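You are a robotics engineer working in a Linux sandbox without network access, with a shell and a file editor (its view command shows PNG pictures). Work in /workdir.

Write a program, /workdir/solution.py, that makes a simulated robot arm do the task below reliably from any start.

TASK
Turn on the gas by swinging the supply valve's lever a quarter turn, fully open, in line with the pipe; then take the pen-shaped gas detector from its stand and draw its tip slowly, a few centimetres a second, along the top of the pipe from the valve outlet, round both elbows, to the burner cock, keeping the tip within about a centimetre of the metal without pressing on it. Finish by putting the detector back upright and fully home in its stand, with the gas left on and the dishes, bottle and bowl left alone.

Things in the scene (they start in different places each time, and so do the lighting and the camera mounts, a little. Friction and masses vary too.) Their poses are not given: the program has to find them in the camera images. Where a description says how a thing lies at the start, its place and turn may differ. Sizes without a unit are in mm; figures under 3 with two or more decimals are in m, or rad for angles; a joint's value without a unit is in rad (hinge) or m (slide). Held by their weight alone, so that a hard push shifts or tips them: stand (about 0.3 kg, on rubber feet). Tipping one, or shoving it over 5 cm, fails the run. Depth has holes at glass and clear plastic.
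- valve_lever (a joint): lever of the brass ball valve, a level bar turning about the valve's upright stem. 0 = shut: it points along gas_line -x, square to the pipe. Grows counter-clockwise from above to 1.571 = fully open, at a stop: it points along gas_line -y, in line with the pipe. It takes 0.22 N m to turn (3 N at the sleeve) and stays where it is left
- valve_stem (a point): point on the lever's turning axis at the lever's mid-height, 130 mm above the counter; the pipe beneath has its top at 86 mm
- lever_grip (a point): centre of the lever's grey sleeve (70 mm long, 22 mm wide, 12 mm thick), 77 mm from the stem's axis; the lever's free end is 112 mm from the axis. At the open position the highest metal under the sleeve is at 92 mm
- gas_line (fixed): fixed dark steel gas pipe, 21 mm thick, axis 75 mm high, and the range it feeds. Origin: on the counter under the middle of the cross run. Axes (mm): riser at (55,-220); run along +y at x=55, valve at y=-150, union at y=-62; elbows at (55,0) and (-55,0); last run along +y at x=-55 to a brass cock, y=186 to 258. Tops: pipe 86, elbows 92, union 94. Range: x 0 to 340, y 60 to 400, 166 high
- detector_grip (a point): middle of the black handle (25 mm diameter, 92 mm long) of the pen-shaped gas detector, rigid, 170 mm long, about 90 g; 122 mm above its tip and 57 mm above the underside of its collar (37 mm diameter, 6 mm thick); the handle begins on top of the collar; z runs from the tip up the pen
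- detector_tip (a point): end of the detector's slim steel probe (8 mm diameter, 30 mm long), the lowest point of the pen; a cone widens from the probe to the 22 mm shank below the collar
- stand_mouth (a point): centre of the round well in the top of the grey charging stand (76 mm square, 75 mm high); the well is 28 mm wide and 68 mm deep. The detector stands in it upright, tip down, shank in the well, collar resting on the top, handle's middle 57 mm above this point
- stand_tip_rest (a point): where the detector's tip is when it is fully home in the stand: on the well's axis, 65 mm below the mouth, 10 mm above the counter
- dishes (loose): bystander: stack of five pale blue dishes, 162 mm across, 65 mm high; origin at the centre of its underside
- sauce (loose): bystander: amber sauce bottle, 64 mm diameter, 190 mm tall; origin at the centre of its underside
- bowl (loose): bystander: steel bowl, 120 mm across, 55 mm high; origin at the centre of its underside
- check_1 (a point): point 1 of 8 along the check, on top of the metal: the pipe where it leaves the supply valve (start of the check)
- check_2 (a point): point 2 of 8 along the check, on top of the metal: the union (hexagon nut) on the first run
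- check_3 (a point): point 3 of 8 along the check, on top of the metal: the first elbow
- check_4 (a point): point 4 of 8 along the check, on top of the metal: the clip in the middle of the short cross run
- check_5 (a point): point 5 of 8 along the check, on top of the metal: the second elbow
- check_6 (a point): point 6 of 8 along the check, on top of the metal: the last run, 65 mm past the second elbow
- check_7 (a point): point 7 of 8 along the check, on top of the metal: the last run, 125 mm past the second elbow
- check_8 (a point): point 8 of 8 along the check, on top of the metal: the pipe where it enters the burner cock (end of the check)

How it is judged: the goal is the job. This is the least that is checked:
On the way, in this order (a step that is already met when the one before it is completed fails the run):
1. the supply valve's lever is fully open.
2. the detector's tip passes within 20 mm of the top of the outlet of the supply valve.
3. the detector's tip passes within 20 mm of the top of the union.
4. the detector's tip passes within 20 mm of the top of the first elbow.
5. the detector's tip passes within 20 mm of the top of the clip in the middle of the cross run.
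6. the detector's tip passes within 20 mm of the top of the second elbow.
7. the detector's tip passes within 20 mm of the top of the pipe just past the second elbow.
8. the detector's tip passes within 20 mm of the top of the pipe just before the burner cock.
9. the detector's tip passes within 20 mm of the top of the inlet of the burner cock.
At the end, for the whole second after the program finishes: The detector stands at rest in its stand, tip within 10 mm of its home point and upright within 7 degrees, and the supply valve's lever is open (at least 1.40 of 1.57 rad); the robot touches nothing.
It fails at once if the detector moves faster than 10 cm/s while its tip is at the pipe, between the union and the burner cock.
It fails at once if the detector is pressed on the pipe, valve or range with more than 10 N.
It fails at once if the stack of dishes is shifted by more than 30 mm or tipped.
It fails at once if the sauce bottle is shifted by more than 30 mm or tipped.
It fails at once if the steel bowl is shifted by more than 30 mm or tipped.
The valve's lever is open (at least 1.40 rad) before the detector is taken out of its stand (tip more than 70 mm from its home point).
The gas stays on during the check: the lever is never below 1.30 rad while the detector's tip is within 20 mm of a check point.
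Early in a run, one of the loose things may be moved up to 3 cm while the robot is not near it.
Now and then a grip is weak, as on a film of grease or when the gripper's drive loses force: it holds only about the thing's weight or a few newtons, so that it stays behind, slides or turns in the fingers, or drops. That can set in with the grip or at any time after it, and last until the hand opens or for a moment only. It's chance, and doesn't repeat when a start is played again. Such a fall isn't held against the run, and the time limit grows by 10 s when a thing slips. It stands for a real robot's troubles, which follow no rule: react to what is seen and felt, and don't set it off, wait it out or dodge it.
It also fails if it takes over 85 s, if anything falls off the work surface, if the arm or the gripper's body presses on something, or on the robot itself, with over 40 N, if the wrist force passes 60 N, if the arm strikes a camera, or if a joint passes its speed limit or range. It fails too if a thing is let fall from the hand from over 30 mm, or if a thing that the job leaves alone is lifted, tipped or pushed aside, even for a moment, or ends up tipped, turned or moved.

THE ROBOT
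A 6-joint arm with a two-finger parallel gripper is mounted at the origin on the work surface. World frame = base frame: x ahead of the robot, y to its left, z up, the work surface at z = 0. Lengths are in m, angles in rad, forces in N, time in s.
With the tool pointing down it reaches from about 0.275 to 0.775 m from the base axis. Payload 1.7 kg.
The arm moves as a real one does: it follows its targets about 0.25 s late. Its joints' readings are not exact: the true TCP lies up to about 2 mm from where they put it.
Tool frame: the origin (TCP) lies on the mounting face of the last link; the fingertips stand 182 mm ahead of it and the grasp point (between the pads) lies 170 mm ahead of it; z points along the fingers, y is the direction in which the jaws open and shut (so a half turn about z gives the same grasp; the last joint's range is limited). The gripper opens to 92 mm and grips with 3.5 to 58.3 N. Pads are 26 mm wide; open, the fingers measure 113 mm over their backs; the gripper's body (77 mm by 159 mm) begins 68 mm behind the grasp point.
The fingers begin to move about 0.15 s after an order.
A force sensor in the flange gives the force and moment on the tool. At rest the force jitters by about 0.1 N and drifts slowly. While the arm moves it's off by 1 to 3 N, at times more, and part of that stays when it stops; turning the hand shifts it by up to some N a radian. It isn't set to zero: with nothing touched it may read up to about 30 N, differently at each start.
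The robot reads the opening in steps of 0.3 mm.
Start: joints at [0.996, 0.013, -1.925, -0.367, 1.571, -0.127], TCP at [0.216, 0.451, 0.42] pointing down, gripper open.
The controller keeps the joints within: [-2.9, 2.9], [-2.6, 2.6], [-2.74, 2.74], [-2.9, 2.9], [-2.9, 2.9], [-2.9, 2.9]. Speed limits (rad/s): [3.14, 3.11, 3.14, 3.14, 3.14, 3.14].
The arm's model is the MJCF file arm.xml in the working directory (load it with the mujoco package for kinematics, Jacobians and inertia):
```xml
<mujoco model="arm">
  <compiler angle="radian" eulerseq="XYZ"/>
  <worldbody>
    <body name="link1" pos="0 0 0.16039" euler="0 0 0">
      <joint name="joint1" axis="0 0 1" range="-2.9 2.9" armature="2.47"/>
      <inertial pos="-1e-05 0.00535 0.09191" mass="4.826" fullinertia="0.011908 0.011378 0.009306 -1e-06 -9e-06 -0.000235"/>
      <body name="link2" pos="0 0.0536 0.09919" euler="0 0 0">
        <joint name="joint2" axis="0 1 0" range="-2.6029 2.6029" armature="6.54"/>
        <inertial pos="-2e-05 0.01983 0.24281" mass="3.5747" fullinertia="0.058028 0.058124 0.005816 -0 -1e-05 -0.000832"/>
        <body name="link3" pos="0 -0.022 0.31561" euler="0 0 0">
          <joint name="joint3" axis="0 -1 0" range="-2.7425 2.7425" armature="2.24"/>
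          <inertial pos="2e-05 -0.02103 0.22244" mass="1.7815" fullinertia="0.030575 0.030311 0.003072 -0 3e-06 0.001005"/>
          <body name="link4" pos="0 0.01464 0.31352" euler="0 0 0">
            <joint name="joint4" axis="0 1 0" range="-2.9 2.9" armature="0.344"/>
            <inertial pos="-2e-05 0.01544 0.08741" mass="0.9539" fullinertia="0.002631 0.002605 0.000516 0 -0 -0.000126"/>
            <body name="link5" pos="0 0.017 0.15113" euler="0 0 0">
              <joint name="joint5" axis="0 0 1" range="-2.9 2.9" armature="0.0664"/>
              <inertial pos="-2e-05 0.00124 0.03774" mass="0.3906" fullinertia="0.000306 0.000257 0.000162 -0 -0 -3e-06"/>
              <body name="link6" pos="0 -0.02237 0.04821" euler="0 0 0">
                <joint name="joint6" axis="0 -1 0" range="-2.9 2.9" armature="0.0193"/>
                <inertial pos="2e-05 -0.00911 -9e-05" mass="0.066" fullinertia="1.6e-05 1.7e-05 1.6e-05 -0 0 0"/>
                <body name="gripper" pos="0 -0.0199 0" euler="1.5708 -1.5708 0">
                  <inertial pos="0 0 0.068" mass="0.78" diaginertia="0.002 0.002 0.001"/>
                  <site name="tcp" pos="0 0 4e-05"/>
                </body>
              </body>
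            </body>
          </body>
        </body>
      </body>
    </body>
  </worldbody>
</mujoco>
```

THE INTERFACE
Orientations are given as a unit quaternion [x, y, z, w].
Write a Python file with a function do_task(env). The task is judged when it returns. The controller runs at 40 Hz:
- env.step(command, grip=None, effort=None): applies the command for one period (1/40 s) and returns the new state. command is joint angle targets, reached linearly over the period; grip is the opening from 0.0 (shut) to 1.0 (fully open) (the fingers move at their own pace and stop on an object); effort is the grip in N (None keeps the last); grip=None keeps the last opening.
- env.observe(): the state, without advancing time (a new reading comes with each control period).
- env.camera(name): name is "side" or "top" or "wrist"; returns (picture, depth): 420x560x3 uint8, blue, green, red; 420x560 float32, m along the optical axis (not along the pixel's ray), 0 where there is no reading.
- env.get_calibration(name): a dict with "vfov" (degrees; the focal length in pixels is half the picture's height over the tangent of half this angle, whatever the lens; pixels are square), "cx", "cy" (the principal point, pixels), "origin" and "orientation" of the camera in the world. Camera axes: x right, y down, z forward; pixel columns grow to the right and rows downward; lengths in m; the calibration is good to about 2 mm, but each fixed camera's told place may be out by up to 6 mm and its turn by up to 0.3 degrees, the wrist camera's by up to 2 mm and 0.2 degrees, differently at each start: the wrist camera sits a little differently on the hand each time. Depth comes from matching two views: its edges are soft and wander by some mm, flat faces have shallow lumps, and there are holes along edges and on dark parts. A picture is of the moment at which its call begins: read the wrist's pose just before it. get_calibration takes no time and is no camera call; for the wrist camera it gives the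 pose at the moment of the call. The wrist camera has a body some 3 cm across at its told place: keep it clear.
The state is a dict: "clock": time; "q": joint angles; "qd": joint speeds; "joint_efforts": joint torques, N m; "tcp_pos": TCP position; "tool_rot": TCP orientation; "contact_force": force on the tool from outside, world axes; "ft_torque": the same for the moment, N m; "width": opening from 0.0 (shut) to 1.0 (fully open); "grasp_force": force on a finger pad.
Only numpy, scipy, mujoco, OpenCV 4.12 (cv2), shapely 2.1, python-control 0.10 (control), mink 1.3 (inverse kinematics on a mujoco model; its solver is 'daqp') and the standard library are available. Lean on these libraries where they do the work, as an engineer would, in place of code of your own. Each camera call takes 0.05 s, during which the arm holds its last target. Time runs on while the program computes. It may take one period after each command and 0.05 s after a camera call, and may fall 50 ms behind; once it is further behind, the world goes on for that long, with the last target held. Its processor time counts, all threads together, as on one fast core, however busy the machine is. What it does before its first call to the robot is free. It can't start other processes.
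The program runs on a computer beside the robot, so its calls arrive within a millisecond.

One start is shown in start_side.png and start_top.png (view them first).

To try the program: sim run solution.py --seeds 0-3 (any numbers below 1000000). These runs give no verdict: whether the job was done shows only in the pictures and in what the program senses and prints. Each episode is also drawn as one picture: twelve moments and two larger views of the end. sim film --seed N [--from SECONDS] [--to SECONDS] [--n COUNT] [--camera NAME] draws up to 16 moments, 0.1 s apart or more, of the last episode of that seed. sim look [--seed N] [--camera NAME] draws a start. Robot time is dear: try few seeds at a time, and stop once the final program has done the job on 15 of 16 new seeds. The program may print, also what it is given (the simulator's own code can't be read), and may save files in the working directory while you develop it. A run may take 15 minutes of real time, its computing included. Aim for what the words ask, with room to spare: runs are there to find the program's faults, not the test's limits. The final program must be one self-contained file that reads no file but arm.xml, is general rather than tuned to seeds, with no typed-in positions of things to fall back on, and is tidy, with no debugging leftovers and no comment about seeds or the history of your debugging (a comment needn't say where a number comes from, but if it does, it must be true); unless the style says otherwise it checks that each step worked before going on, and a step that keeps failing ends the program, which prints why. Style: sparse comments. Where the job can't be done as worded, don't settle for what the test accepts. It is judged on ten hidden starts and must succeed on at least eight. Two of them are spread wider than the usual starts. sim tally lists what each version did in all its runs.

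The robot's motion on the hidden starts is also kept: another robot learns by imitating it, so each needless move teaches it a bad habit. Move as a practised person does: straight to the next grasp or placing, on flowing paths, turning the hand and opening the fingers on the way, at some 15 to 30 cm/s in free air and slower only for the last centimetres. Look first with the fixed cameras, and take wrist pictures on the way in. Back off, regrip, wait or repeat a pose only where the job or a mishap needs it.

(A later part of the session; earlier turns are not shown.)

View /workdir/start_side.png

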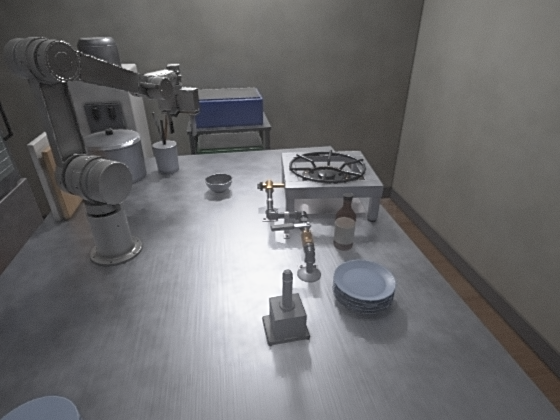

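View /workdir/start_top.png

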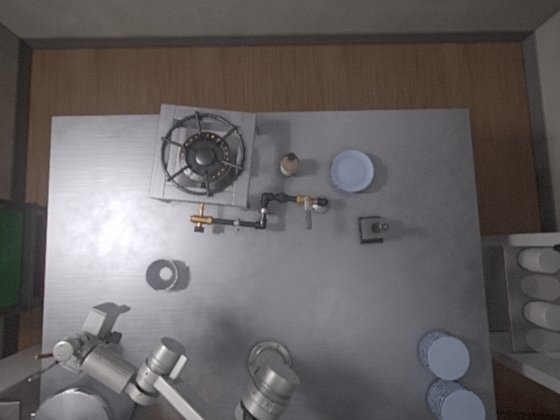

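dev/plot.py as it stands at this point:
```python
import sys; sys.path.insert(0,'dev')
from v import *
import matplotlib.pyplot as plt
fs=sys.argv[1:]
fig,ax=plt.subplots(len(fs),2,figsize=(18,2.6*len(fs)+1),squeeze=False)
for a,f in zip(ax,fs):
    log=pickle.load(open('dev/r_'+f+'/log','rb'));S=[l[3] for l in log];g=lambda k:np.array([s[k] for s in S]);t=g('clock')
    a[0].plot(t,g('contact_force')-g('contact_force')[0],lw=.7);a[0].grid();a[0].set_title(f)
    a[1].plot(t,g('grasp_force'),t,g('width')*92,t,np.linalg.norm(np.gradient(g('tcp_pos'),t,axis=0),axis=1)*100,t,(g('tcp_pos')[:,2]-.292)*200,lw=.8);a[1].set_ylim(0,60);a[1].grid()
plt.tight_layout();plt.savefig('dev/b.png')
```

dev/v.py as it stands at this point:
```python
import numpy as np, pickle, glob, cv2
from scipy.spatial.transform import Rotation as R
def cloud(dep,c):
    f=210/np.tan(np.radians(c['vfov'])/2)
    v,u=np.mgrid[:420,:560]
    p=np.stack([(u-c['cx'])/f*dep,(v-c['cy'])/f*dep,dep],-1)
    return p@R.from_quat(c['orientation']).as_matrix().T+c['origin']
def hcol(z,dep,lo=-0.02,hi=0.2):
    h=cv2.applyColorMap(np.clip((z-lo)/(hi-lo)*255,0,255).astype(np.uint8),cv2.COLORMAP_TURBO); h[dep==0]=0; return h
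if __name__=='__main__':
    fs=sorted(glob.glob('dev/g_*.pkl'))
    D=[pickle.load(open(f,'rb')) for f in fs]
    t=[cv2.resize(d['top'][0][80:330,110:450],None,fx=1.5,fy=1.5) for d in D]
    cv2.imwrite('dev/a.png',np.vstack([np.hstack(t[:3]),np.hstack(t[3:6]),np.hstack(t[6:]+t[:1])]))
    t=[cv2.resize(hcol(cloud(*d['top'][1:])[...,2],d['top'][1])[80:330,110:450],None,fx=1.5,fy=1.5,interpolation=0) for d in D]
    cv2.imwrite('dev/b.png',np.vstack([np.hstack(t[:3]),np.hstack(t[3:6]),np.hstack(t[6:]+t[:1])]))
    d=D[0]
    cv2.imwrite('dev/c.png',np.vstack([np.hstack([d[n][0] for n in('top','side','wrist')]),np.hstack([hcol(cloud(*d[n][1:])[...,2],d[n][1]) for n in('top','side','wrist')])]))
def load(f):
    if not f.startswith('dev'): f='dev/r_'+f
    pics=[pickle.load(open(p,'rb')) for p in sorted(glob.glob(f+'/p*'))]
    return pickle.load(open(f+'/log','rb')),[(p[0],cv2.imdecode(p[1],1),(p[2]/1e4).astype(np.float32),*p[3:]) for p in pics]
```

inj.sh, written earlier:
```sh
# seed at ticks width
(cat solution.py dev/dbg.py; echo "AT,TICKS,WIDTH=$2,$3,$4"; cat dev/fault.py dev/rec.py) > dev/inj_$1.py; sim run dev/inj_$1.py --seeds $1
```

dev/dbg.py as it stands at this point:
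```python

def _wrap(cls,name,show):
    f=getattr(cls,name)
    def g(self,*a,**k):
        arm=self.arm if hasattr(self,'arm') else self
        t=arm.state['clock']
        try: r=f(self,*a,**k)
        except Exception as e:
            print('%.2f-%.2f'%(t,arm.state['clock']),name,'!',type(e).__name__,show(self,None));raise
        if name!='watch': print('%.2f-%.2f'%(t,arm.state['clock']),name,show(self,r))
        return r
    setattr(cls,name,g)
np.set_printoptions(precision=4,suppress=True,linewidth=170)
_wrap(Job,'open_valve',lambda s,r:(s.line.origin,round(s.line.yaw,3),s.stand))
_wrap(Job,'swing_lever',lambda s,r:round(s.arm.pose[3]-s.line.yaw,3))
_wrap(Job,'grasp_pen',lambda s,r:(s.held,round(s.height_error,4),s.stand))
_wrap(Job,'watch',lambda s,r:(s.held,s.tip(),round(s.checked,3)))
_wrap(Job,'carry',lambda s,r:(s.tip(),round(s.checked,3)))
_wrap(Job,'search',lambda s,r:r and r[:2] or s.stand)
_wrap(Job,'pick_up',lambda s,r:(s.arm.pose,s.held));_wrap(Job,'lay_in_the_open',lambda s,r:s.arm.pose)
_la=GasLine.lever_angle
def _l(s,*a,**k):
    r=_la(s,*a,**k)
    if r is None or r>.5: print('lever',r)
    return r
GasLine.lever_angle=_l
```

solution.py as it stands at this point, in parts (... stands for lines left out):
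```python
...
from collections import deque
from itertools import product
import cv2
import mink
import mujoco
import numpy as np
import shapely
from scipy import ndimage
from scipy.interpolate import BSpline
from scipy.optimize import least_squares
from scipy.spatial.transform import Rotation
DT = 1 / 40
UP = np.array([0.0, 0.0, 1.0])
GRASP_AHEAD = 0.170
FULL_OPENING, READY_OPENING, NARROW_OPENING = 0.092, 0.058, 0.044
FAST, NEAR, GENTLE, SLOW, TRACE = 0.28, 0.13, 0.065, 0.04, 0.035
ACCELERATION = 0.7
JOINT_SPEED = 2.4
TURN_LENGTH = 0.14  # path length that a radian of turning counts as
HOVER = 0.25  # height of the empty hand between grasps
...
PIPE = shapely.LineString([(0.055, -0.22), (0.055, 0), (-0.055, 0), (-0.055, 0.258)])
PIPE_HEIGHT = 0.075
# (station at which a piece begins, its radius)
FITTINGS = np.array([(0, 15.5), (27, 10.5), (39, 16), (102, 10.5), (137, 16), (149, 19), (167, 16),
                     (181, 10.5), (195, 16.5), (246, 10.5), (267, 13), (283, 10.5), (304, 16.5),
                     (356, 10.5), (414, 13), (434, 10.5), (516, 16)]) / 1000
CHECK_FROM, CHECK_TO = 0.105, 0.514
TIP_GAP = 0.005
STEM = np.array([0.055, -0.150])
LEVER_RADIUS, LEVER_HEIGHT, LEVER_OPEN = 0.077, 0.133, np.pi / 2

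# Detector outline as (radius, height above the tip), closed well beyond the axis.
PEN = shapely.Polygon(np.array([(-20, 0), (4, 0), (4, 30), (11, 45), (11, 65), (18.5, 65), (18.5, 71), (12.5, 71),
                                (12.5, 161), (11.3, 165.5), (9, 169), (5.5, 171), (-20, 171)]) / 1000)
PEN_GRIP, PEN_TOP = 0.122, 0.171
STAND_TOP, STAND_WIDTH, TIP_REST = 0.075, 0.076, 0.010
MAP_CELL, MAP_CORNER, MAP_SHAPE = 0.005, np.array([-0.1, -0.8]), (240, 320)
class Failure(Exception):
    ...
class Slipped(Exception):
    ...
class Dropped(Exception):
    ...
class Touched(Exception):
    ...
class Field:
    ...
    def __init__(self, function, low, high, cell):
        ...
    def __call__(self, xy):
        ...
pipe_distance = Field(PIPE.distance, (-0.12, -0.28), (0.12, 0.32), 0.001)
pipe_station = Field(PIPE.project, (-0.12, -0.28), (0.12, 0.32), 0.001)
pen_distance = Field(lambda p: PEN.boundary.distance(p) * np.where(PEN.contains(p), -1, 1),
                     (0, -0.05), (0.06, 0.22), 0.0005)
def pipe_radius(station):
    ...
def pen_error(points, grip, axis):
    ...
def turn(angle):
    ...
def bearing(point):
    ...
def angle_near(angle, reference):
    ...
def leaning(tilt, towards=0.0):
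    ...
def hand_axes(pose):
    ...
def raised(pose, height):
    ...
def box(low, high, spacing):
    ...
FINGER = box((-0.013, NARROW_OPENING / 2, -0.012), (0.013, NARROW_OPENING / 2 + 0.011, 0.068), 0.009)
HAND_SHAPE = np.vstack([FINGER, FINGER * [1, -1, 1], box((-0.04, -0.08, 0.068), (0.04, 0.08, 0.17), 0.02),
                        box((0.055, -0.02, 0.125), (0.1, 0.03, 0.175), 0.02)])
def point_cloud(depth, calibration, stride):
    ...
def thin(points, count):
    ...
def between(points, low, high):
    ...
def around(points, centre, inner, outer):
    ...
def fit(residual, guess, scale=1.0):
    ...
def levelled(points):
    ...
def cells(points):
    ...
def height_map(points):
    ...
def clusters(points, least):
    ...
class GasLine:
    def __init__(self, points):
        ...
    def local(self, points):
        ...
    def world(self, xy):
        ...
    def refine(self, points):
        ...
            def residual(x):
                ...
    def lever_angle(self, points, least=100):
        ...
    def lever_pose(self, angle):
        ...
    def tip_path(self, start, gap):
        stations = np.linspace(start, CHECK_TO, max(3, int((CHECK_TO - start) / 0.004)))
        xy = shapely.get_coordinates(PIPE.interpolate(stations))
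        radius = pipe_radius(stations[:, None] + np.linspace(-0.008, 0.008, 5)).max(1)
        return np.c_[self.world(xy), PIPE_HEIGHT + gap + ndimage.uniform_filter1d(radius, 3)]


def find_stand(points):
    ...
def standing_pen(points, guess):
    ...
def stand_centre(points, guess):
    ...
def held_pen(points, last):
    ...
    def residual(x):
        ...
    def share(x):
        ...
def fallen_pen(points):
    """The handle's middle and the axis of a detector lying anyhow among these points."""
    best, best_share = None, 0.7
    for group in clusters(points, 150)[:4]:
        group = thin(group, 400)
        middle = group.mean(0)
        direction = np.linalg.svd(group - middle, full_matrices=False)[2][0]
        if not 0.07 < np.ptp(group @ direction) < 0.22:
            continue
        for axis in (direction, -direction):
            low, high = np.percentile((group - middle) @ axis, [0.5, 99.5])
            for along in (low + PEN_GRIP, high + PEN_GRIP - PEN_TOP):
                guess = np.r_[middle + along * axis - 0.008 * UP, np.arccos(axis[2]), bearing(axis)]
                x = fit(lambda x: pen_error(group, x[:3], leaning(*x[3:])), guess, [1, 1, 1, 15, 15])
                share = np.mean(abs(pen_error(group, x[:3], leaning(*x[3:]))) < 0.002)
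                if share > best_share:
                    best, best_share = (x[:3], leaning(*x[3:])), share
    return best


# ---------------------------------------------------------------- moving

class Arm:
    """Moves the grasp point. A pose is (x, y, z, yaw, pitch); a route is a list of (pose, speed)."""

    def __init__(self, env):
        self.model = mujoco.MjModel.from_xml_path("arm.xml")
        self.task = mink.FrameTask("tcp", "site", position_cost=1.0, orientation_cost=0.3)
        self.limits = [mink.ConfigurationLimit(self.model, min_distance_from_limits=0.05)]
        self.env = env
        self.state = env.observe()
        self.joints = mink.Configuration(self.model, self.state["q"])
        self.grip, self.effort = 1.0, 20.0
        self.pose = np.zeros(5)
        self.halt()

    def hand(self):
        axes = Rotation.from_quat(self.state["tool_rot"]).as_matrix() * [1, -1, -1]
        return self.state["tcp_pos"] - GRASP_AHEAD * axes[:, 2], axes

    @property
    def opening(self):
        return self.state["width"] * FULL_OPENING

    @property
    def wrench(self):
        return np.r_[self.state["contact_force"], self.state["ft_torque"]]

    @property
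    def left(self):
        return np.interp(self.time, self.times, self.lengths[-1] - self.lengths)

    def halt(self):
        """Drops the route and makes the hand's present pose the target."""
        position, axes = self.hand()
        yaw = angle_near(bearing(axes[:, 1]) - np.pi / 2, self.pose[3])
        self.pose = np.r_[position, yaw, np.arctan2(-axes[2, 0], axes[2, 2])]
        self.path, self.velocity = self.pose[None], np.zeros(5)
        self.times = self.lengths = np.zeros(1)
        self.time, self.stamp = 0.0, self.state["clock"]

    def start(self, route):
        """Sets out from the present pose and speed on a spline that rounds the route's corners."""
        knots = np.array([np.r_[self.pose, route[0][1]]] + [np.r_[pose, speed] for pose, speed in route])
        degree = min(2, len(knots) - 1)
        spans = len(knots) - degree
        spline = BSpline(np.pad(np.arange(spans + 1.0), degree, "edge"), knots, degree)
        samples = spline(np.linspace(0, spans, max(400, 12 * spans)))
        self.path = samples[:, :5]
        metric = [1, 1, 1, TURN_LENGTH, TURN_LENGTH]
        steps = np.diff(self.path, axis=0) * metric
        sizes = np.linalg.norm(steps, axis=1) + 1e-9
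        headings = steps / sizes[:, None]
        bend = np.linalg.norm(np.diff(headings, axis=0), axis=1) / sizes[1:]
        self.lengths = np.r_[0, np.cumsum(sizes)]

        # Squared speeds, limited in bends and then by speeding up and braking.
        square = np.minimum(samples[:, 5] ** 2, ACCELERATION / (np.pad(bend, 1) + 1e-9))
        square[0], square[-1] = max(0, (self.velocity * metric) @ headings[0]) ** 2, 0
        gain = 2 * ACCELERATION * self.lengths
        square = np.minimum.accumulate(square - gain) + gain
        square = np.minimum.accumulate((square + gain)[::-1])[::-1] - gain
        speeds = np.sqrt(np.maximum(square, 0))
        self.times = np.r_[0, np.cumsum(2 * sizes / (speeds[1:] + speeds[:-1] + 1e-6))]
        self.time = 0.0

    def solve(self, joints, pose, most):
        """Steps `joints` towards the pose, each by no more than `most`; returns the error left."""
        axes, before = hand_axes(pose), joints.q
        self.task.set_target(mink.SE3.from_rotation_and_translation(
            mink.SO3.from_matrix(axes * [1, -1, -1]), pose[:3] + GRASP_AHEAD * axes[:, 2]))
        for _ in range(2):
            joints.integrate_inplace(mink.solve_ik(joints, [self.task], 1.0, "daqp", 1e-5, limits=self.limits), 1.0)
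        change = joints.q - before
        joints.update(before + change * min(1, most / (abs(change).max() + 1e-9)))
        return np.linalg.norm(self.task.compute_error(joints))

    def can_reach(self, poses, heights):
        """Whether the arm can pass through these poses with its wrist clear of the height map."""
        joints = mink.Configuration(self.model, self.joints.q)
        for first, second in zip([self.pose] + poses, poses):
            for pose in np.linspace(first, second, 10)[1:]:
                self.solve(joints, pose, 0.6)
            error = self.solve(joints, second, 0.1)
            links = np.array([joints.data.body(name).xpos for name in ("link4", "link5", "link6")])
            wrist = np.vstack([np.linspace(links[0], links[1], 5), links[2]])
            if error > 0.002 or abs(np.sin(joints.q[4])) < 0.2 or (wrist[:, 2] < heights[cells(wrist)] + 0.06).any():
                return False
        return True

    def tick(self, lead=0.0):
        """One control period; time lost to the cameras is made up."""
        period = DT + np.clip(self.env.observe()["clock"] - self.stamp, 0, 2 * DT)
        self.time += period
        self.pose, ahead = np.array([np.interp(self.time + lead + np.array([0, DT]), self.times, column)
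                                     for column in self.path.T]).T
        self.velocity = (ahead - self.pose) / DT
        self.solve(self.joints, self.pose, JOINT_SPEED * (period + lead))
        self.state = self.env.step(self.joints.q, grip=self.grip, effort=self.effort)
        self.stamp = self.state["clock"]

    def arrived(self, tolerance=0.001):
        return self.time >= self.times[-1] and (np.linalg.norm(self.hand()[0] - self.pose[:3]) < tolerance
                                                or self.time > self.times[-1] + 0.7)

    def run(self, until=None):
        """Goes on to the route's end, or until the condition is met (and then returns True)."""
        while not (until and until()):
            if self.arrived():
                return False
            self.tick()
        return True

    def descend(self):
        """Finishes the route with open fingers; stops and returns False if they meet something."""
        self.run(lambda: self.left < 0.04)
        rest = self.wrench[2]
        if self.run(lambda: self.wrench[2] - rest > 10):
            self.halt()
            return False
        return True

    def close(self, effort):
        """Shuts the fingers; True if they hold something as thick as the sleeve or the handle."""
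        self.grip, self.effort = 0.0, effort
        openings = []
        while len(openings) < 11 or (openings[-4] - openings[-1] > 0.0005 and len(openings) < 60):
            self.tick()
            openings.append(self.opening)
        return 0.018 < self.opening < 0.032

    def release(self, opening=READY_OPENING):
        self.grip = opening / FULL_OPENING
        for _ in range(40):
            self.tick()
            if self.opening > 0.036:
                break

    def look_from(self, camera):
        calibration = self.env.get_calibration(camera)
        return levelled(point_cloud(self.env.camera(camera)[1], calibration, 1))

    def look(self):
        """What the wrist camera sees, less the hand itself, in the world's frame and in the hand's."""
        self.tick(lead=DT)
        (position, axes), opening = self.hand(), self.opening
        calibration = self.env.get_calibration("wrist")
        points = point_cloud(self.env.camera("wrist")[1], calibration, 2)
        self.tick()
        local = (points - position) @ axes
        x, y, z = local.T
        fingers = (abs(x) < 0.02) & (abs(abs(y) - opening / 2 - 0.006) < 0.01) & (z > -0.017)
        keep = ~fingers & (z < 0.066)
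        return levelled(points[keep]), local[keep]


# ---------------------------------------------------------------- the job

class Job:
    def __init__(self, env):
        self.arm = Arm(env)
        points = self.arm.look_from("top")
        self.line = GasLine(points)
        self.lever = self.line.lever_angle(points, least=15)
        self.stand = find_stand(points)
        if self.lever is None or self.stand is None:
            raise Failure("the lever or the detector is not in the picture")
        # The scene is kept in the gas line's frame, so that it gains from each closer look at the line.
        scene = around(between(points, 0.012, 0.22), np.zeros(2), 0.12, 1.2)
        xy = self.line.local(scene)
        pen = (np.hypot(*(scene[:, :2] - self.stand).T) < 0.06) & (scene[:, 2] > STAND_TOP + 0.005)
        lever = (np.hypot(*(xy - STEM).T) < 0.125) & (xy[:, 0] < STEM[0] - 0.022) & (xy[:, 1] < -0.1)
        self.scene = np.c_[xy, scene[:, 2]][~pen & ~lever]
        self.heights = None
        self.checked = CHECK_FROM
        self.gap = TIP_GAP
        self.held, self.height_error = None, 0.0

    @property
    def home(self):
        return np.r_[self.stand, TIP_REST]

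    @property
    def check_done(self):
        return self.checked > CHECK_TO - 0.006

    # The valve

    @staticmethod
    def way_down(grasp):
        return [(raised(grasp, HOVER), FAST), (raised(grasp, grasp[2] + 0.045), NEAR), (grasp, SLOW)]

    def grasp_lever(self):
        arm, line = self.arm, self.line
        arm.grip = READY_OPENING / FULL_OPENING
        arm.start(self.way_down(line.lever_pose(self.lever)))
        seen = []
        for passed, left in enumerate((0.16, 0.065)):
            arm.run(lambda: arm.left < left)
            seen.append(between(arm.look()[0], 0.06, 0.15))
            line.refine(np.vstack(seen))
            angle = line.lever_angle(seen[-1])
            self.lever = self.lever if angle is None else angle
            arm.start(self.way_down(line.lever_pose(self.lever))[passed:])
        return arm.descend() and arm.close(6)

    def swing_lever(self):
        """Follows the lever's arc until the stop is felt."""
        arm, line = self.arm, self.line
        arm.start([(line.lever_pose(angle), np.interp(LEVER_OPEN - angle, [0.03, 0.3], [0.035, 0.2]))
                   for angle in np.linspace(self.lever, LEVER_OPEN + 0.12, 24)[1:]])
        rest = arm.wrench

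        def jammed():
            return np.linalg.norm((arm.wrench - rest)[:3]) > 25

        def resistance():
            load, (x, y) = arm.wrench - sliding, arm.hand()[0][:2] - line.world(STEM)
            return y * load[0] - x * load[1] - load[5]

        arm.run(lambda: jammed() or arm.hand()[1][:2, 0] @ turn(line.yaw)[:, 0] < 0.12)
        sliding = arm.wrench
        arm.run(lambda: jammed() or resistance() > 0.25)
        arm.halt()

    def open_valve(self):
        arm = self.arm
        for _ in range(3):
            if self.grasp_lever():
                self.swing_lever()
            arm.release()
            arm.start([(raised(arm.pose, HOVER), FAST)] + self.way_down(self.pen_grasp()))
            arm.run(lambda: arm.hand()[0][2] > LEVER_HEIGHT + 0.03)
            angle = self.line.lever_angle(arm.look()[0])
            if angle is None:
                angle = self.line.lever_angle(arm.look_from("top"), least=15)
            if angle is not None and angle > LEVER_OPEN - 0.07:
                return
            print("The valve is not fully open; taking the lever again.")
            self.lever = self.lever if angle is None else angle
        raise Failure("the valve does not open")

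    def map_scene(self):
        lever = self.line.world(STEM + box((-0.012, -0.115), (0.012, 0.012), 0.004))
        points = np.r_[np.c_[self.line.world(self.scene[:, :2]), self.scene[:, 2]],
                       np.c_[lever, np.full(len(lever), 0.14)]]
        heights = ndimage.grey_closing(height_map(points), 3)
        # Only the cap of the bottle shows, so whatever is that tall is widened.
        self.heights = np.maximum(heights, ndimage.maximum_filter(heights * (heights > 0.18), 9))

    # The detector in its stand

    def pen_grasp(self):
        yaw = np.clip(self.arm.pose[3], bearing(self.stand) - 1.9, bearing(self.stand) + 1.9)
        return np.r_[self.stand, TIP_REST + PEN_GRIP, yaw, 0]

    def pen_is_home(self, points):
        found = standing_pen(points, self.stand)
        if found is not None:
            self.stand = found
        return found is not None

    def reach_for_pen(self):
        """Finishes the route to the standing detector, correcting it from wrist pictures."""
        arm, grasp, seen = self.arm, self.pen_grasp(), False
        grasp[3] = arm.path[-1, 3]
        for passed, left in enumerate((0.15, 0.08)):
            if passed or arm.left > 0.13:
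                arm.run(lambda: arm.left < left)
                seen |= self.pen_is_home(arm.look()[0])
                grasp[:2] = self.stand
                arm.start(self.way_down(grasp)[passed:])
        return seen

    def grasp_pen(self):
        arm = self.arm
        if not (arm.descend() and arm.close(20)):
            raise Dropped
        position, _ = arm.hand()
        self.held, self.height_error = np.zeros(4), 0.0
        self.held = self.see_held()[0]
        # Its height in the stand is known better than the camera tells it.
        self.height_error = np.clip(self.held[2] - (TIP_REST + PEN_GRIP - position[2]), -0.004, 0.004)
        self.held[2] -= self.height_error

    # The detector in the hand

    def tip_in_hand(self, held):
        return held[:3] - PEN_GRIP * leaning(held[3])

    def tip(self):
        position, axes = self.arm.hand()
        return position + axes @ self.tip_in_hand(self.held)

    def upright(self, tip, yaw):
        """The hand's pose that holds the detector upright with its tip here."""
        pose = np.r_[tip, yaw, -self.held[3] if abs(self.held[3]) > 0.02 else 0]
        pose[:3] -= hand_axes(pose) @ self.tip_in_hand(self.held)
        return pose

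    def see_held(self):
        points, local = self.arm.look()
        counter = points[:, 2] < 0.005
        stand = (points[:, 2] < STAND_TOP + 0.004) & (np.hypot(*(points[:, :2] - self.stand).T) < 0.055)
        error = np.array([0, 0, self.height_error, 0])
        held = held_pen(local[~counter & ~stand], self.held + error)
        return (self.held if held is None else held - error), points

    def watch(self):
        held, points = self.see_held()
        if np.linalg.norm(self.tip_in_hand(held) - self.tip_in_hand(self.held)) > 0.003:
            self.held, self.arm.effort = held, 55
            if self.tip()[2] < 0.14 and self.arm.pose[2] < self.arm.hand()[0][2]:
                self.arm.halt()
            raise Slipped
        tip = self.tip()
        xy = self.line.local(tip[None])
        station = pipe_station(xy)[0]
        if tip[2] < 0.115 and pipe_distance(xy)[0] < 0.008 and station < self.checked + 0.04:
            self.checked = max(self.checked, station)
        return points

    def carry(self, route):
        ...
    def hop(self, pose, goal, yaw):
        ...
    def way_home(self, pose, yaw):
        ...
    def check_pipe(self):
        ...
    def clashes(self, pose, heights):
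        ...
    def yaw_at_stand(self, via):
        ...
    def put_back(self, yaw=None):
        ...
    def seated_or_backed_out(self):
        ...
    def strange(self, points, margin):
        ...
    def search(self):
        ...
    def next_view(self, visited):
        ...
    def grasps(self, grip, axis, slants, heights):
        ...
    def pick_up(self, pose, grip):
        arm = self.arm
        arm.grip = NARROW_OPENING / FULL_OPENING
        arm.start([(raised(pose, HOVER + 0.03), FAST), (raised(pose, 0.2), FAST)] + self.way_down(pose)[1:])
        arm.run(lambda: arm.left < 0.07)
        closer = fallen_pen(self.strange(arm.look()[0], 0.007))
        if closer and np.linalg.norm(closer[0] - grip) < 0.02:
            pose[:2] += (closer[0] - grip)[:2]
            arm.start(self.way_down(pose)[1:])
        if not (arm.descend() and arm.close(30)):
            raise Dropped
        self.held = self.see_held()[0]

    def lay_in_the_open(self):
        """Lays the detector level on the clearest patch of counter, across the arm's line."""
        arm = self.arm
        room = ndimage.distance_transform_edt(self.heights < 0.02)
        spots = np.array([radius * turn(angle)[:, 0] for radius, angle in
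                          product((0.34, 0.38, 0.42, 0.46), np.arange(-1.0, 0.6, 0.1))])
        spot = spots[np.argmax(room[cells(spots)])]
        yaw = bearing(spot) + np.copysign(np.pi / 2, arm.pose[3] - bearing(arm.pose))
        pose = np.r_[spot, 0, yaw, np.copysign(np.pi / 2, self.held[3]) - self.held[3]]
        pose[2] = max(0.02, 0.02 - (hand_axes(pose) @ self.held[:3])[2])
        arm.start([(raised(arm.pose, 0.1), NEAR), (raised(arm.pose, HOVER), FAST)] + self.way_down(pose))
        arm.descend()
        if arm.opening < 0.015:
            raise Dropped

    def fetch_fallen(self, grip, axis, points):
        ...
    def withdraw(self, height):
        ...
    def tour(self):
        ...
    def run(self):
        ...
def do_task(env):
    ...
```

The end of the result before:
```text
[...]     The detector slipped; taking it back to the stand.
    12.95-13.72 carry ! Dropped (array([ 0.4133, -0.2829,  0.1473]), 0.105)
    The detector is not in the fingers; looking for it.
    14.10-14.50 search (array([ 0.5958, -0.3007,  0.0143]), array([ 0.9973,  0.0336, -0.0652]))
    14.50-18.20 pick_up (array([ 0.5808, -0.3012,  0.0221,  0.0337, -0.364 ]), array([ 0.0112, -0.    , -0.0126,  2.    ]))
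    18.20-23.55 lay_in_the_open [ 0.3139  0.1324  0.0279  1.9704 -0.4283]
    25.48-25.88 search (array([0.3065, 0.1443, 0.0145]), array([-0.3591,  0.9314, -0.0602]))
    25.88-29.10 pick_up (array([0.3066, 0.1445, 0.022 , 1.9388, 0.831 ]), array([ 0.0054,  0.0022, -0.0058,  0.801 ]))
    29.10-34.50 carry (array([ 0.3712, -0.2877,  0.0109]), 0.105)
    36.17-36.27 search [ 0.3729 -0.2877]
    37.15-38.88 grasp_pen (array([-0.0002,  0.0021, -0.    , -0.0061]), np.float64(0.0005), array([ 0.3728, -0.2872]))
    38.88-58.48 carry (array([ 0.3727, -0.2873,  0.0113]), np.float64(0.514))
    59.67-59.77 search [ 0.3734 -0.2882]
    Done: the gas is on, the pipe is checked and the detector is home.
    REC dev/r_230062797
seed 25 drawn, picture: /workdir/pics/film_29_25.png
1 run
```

```bash
cd /workdir; python dev/plot.py 229017189 230062797
```

View /workdir/dev/b.png

View /workdir/pics/film_29_25.png

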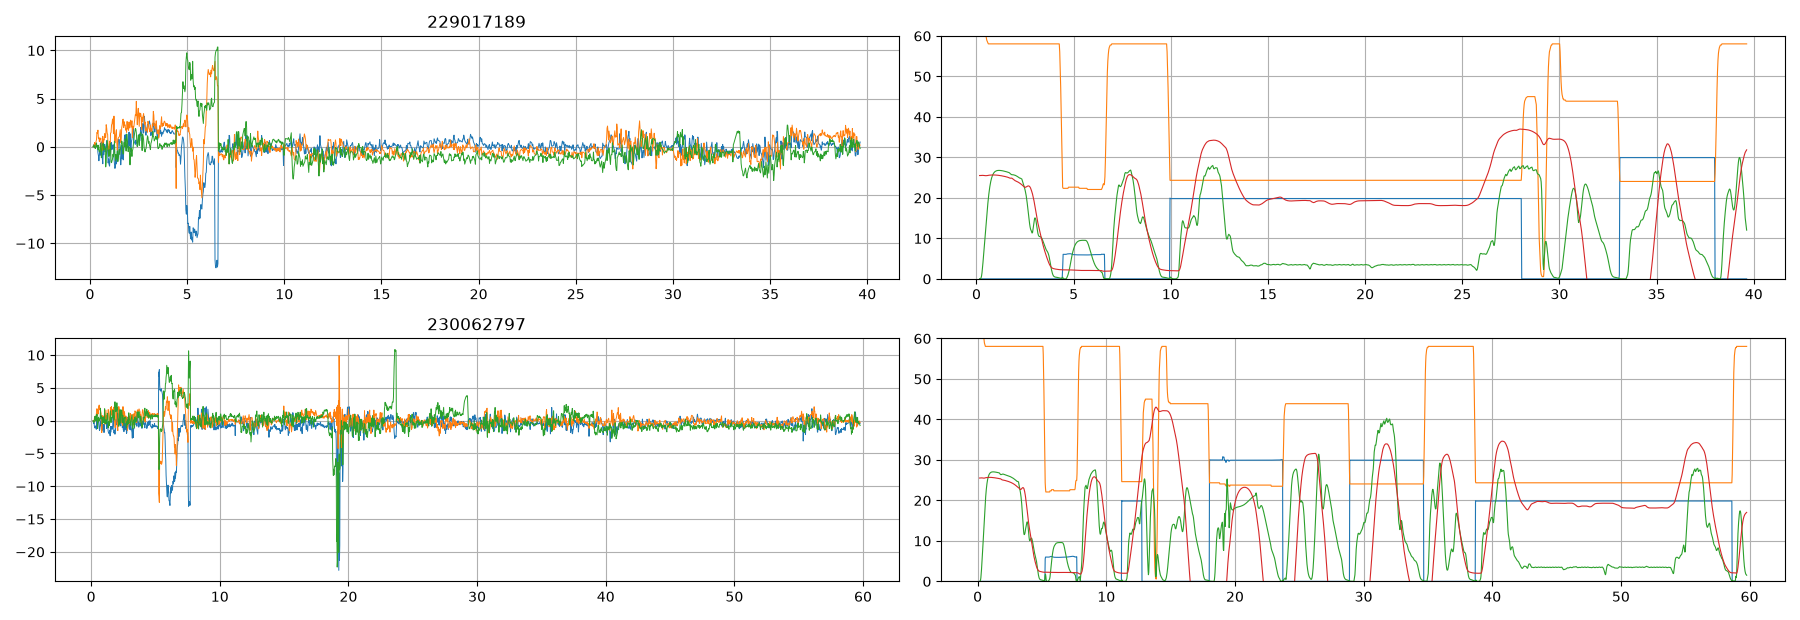

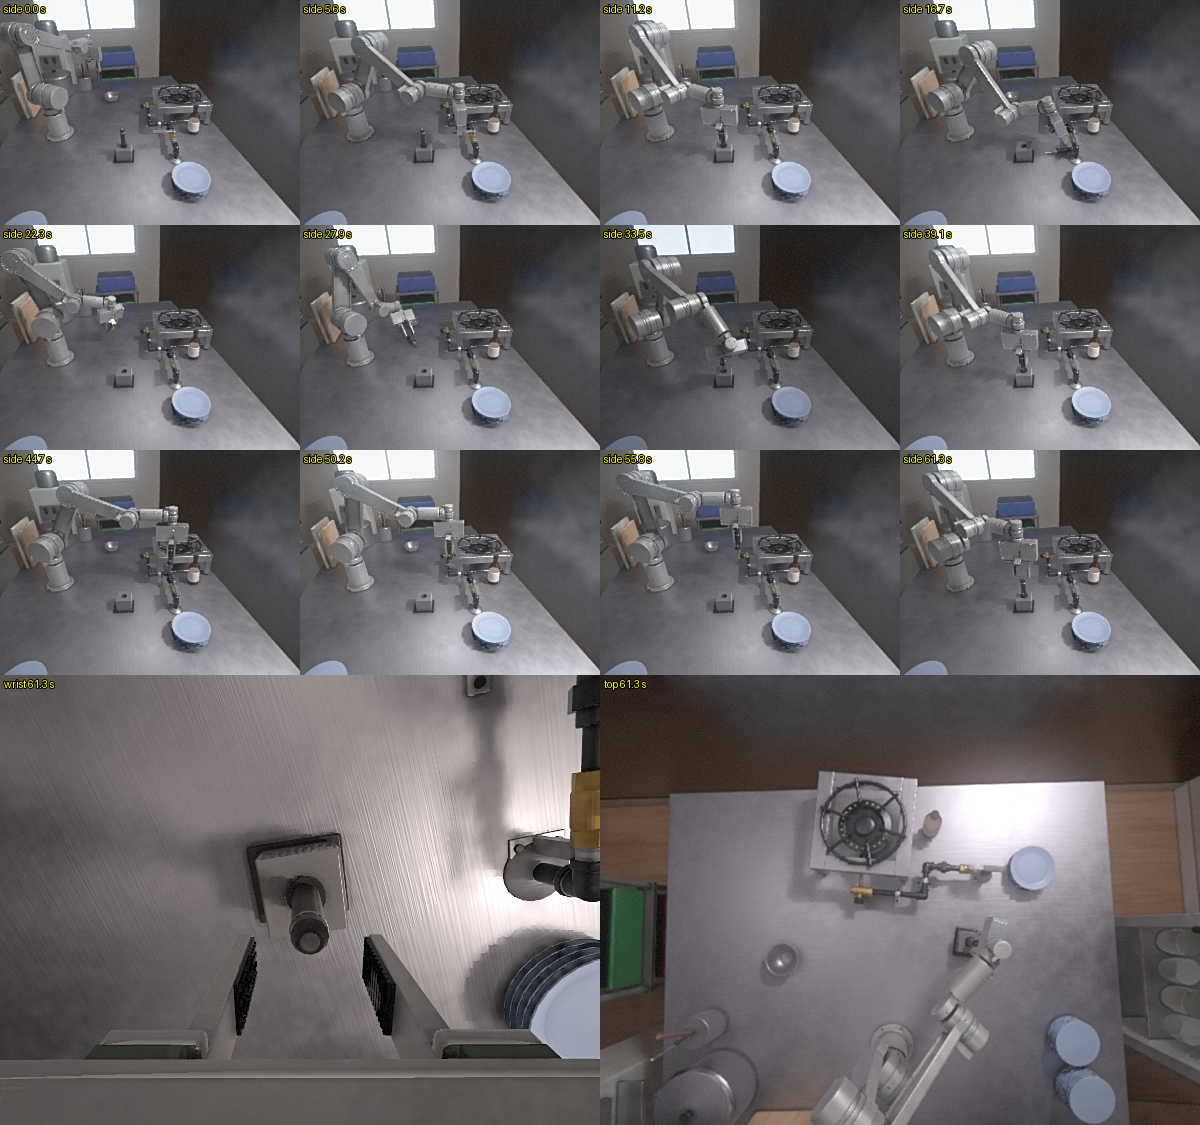

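```bash
cd /workdir; cat > dev/gap.py <<'E'
import sys,time; sys.path[:0]=['dev','.']
from v import *
from solution import *
import matplotlib.pyplot as plt
def hand(s):
    a=R.from_quat(s['tool_rot']).as_matrix()*[1,-1,-1];return s['tcp_pos']-.17*a[:,2],a
fig,ax=plt.subplots(3,1,figsize=(16,12))
st=np.arange(.08,.55,.001);C=shapely.get_coordinates(PIPE.interpolate(st))
for f in sys.argv[1:]:
    log,pics=load(f);L=GasLine(levelled(point_cloud(pics[0][2],pics[0][3],1)));L.refine(levelled(point_cloud(pics[2][2],pics[2][3],2)));X=[]
    for p in pics[5:]:
        o,a=hand(p[4])
        if p[0]!='wrist' or not .2<o[2]<.228 or p[4]['width']>.28 or pipe_distance(L.local(o[None]))[0]>.02: continue
        W=point_cloud(p[2],p[3],2);loc=(W-o)@a;V=levelled(W);h=held_pen(loc[V[:,2]>.1],np.zeros(4))
        tip=o+a@(h[:3]-PEN_GRIP*leaning(h[3]));tip=levelled(np.vstack([W,tip]))[-1]
        L.refine(V);xy=L.local(tip[None]);s=pipe_station(xy)[0]
        d=np.hypot(np.linalg.norm(C-xy,axis=1),0);rad=pipe_radius(st)
        rr=np.hypot(pipe_distance(xy)[0],tip[2]-.075);gap=np.hypot(np.maximum(abs(st-s)-.004,0),rr-rad).min()
        X.append((s,tip[2],pipe_distance(xy)[0],gap))
    X=np.array(X)*1000
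    for k in range(3): ax[k].plot(X[:,0],X[:,k+1],'.-')
ax[0].plot(st*1000,75+pipe_radius(st)*1000,'k');[a.grid() for a in ax];ax[0].set_title('tip height');ax[1].set_title('sideways');ax[2].set_title('gap to nearest metal')
plt.tight_layout();plt.savefig('dev/a.png')
E
python dev/gap.py 224493309 224448042 224167454 224441649 229017189 230062797 227245504 219458448 219490806
```

View /workdir/dev/a.png

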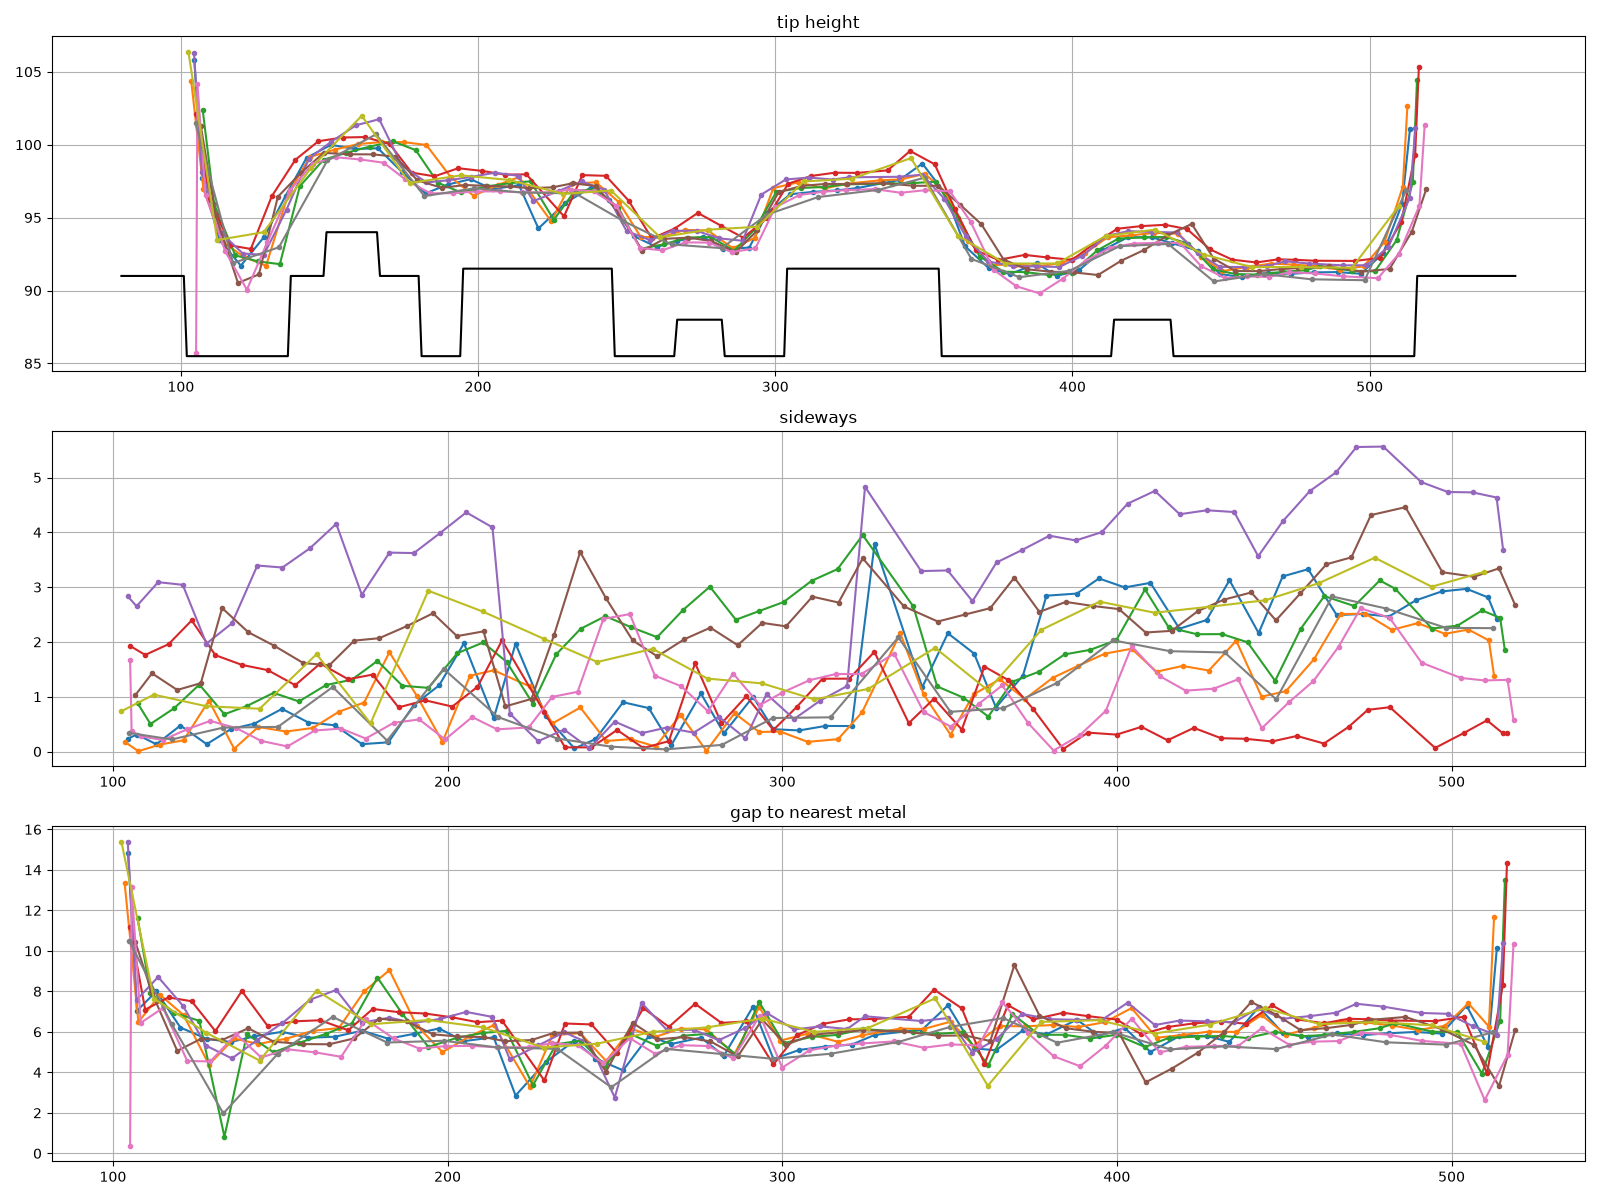

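```bash
cd /workdir; python - <<'E'
s=open('solution.py').read()
def rep(a,b,n=1):
    global s
    assert s.count(a)==n,a
    s=s.replace(a,b)
rep("""        radius = pipe_radius(stations[:, None] + np.linspace(-0.008, 0.008, 5)).max(1)
        return np.c_[self.world(xy), PIPE_HEIGHT + gap + ndimage.uniform_filter1d(radius, 3)]
""","""        offsets = np.linspace(-0.03, 0.03, 31)
        ramped = pipe_radius(stations[:, None] + offsets) - 0.25 * np.maximum(abs(offsets) - 0.006, 0)
        return np.c_[self.world(xy), PIPE_HEIGHT + ramped.max(1) + gap]
""")
rep("TIP_GAP = 0.005","TIP_GAP = 0.0045")
rep("""        self.pose = np.zeros(5)
""","""        self.camera_error = np.zeros(3)
        self.pose = np.zeros(5)
""")
rep("""[1], calibration, 2)
""","""[1], calibration, 2) - axes @ self.camera_error
""")
rep("        self.held, self.height_error = None, 0.0\n","        self.held = None\n")
a=s.index("        position, _ = arm.hand()\n");b=s.index("    # The detector in the hand")
s=s[:a]+'''        self.held = np.zeros(4)
        self.held = self.see_held()[0]
        # The jaws centre it and the stand sets its height, so any offset seen in these is the camera's error.
        position, axes = arm.hand()
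        error = np.clip([0, self.held[1], self.held[2] + position[2] - TIP_REST - PEN_GRIP], -0.004, 0.004)
        arm.camera_error += error
        self.held[:3] -= error
        self.stand = self.stand - (axes @ error)[:2]

'''+s[b:]
rep("""        error = np.array([0, 0, self.height_error, 0])
        held = held_pen(local[~counter & ~stand], self.held + error)
        return (self.held if held is None else held - error), points
""","""        held = held_pen(local[~counter & ~stand], self.held)
        return self.held if held is None else held
""")
rep("self.see_held()[0]","self.see_held()",2)
rep("held, points = self.see_held()","held = self.see_held()")
rep("""            self.checked = max(self.checked, station)
        return points
""","""            self.checked = max(self.checked, station)
""")
rep("""    @staticmethod
    def way_down(grasp):
        return [(raised(grasp, HOVER), FAST), (raised(grasp, grasp[2] + 0.045), NEAR), (grasp, SLOW)]

""","")
rep("""    # The valve
""","""    def way_down(self, grasp):
        route = [(raised(grasp, grasp[2] + 0.045), NEAR), (grasp, SLOW)]
        overhead = np.linalg.norm(self.arm.pose[:2] - grasp[:2]) < 0.018
        return route if overhead else [(raised(grasp, HOVER), FAST)] + route

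    # The valve
""")
rep("for passed, left in enumerate((0.16, 0.065)):","for left in (0.16, 0.065):")
rep("self.way_down(line.lever_pose(self.lever))[passed:]","self.way_down(line.lever_pose(self.lever))")
rep("""        for passed, left in enumerate((0.15, 0.08)):
            if passed or arm.left > 0.13:
                arm.run(lambda: arm.left < left)
                seen |= self.pen_is_home(arm.look()[0])
                grasp[:2] = self.stand
                arm.start(self.way_down(grasp)[passed:])
""","""        for left in (0.15, 0.08) if arm.left > 0.13 else (0.08,):
            arm.run(lambda: arm.left < left)
            seen |= self.pen_is_home(arm.look()[0])
            grasp[:2] = self.stand
            arm.start(self.way_down(grasp))
""")
rep("self.way_down(pose)[1:]","self.way_down(pose)[-2:]",2)
rep("""        self.held = self.see_held()

    def lay_in""","""        self.held = self.see_held()
        self.draw_out()

    def draw_out(self):
        \"\"\"If part of the detector lies under something, draws it out lengthwise before it is lifted.\"\"\"
        arm = self.arm
        axis = hand_axes(arm.pose) @ leaning(self.held[3])
        body = self.tip() + np.outer(np.linspace(-0.005, PEN_TOP + 0.005, 30), axis)
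        over = ndimage.maximum_filter(self.heights, 3)
        for distance in sorted(np.arange(-12, 13) * 0.01, key=abs):
            shift = np.r_[distance * axis[:2], 0.004]
            pose = arm.pose + np.r_[shift, 0, 0]
            if (over[cells(body + shift)] < body[:, 2] + 0.025).all() and not self.clashes(pose, self.heights):
                if distance:
                    arm.start([(pose, GENTLE)])
                    arm.run(lambda: arm.arrived(0.005))
                return

    def lay_in""")
rep("""        self.held = None
""","""        self.held = None  # the detector's (x, y, z, tilt) in the hand frame
""")
rep("""    def tip_in_hand(self, held):
        return held[:3] - PEN_GRIP * leaning(held[3])

""","")
s=s.replace("self.tip_in_hand(","tip_in_hand(")
rep("""def box(""","""def tip_in_hand(held):
    return held[:3] - PEN_GRIP * leaning(held[3])


def box(""")
open('solution.py','w').write(s)
E
sed -i 's/round(s.height_error,4)/s.arm.camera_error.copy()/' dev/dbg.py
cat solution.py dev/dbg.py dev/rec.py > dev/try.py; sim run dev/try.py --seeds 24-26;  bash dev/inj.sh 25 1.7 24 45
```

```text
seed 24: ran (33.72 s, 0.17 s of it while the program computed)
  peaks (forces smoothed over 0.04 s; joint_speed as a share of its limit): {'wrist_N': 17.01, 'joint_speed': 0.42}
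  printed:
    4.49-6.42 swing_lever 1.581
    lever 1.541780112970911
    0.00-7.29 open_valve (array([0.5009, 0.0803]), np.float64(-0.071), array([ 0.5047, -0.3817]))
    8.42-10.12 grasp_pen (array([-0.0003,  0.    ,  0.    , -0.0016]), array([ 0.    ,  0.0024, -0.0007]), array([ 0.5072, -0.3946]))
    10.12-31.04 carry (array([ 0.5071, -0.3945,  0.0112]), np.float64(0.514))
    32.22-32.32 search [ 0.5086 -0.3951]
    Done: the gas is on, the pipe is checked and the detector is home.
    REC dev/r_231737012
seed 25: ran (33.61 s, 0.23 s of it while the program computed)
  peaks (forces smoothed over 0.04 s; joint_speed as a share of its limit): {'wrist_N': 14.69, 'joint_speed': 0.41}
  printed:
    5.39-7.57 swing_lever 1.61
    lever 1.57133214993097
    0.00-8.44 open_valve (array([ 0.5967, -0.1351]), np.float64(-0.124), array([ 0.3705, -0.2846]))
    9.64-11.39 grasp_pen (array([-0.0004,  0.    , -0.    , -0.0053]), array([0.    , 0.002 , 0.0005]), array([ 0.373 , -0.2882]))
    11.39-30.87 carry (array([ 0.3729, -0.2881,  0.0113]), np.float64(0.513))
    32.07-32.17 search [ 0.3741 -0.289 ]
    Done: the gas is on, the pipe is checked and the detector is home.
    REC dev/r_231719618
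seed 26: ran (34.69 s, 0.19 s of it while the program computed)
  peaks (forces smoothed over 0.04 s; joint_speed as a share of its limit): {'wrist_N': 14.35, 'joint_speed': 0.4}
  printed:
    4.88-6.92 swing_lever 1.623
    lever 1.603778921835047
    0.00-7.80 open_valve (array([0.6395, 0.0562]), np.float64(0.001), array([ 0.4155, -0.3725]))
    9.30-11.00 grasp_pen (array([-0.0001,  0.    , -0.0002,  0.0033]), array([0.    , 0.001 , 0.0006]), array([ 0.422 , -0.3816]))
    11.00-32.00 carry (array([ 0.422 , -0.3815,  0.0113]), np.float64(0.514))
    33.17-33.27 search [ 0.4232 -0.3817]
    Done: the gas is on, the pipe is checked and the detector is home.
    REC dev/r_232034824
seed 24 drawn, picture: /workdir/pics/film_32_24.png
seed 25 drawn, picture: /workdir/pics/film_32_25.png
seed 26 drawn, picture: /workdir/pics/film_32_26.png
3 run
seed 25: ran (61.38 s, 0.28 s of it while the program computed)
  peaks (forces smoothed over 0.04 s; joint_speed as a share of its limit): {'wrist_N': 25.63, 'joint_speed': 0.57}
  printed:
    5.38-7.56 swing_lever 1.611
    lever 1.5727176355354895
    0.00-8.43 open_valve (array([ 0.5968, -0.1351]), np.float64(-0.125), array([ 0.3705, -0.2846]))
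    9.63-11.38 grasp_pen (array([-0.0005,  0.    , -0.0001, -0.006 ]), array([0.    , 0.002 , 0.0005]), array([ 0.3732, -0.2881]))
    INJECT 12.6083
    12.86-12.96 watch ! Slipped (array([-0.0017,  0.0038, -0.0636, -0.0067]), array([ 0.4304, -0.2842,  0.1034]), 0.105)
    11.38-12.96 carry ! Slipped (array([ 0.4304, -0.2842,  0.1034]), 0.105)
    The detector slipped; taking it back to the stand.
    12.96-13.73 carry ! Dropped (array([ 0.415 , -0.2836,  0.1474]), 0.105)
    The detector is not in the fingers; looking for it.
    14.11-14.51 search (array([ 0.597 , -0.2982,  0.0142]), array([ 0.9975,  0.0208, -0.0668]))
    14.51-18.23 pick_up (array([ 0.5821, -0.2985,  0.0221,  0.0208, -0.3623]), array([ 0.0112,  0.    , -0.0127,  2.    ]))
    18.23-23.68 lay_in_the_open [ 0.3138  0.1325  0.0277  1.9706 -0.4287]
    25.61-26.01 search (array([0.3122, 0.144 , 0.0146]), array([-0.3826,  0.922 , -0.0591]))
    26.01-29.26 pick_up (array([0.3127, 0.1439, 0.022 , 1.9642, 0.8299]), array([ 0.0055, -0.0003, -0.0057,  0.7997]))
    29.26-34.66 carry (array([ 0.3732, -0.2882,  0.0109]), 0.105)
    36.33-36.43 search [ 0.3732 -0.2885]
    37.31-39.11 grasp_pen (array([-0.0005,  0.    , -0.0001, -0.0043]), array([0.    , 0.0014, 0.0004]), array([ 0.3728, -0.289 ]))
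    39.11-58.58 carry (array([ 0.3727, -0.2889,  0.0113]), np.float64(0.513))
    59.78-59.88 search [ 0.3721 -0.2889]
    Done: the gas is on, the pipe is checked and the detector is home.
    REC dev/r_233037454
seed 25 drawn, picture: /workdir/pics/film_33_25.png
1 run
```

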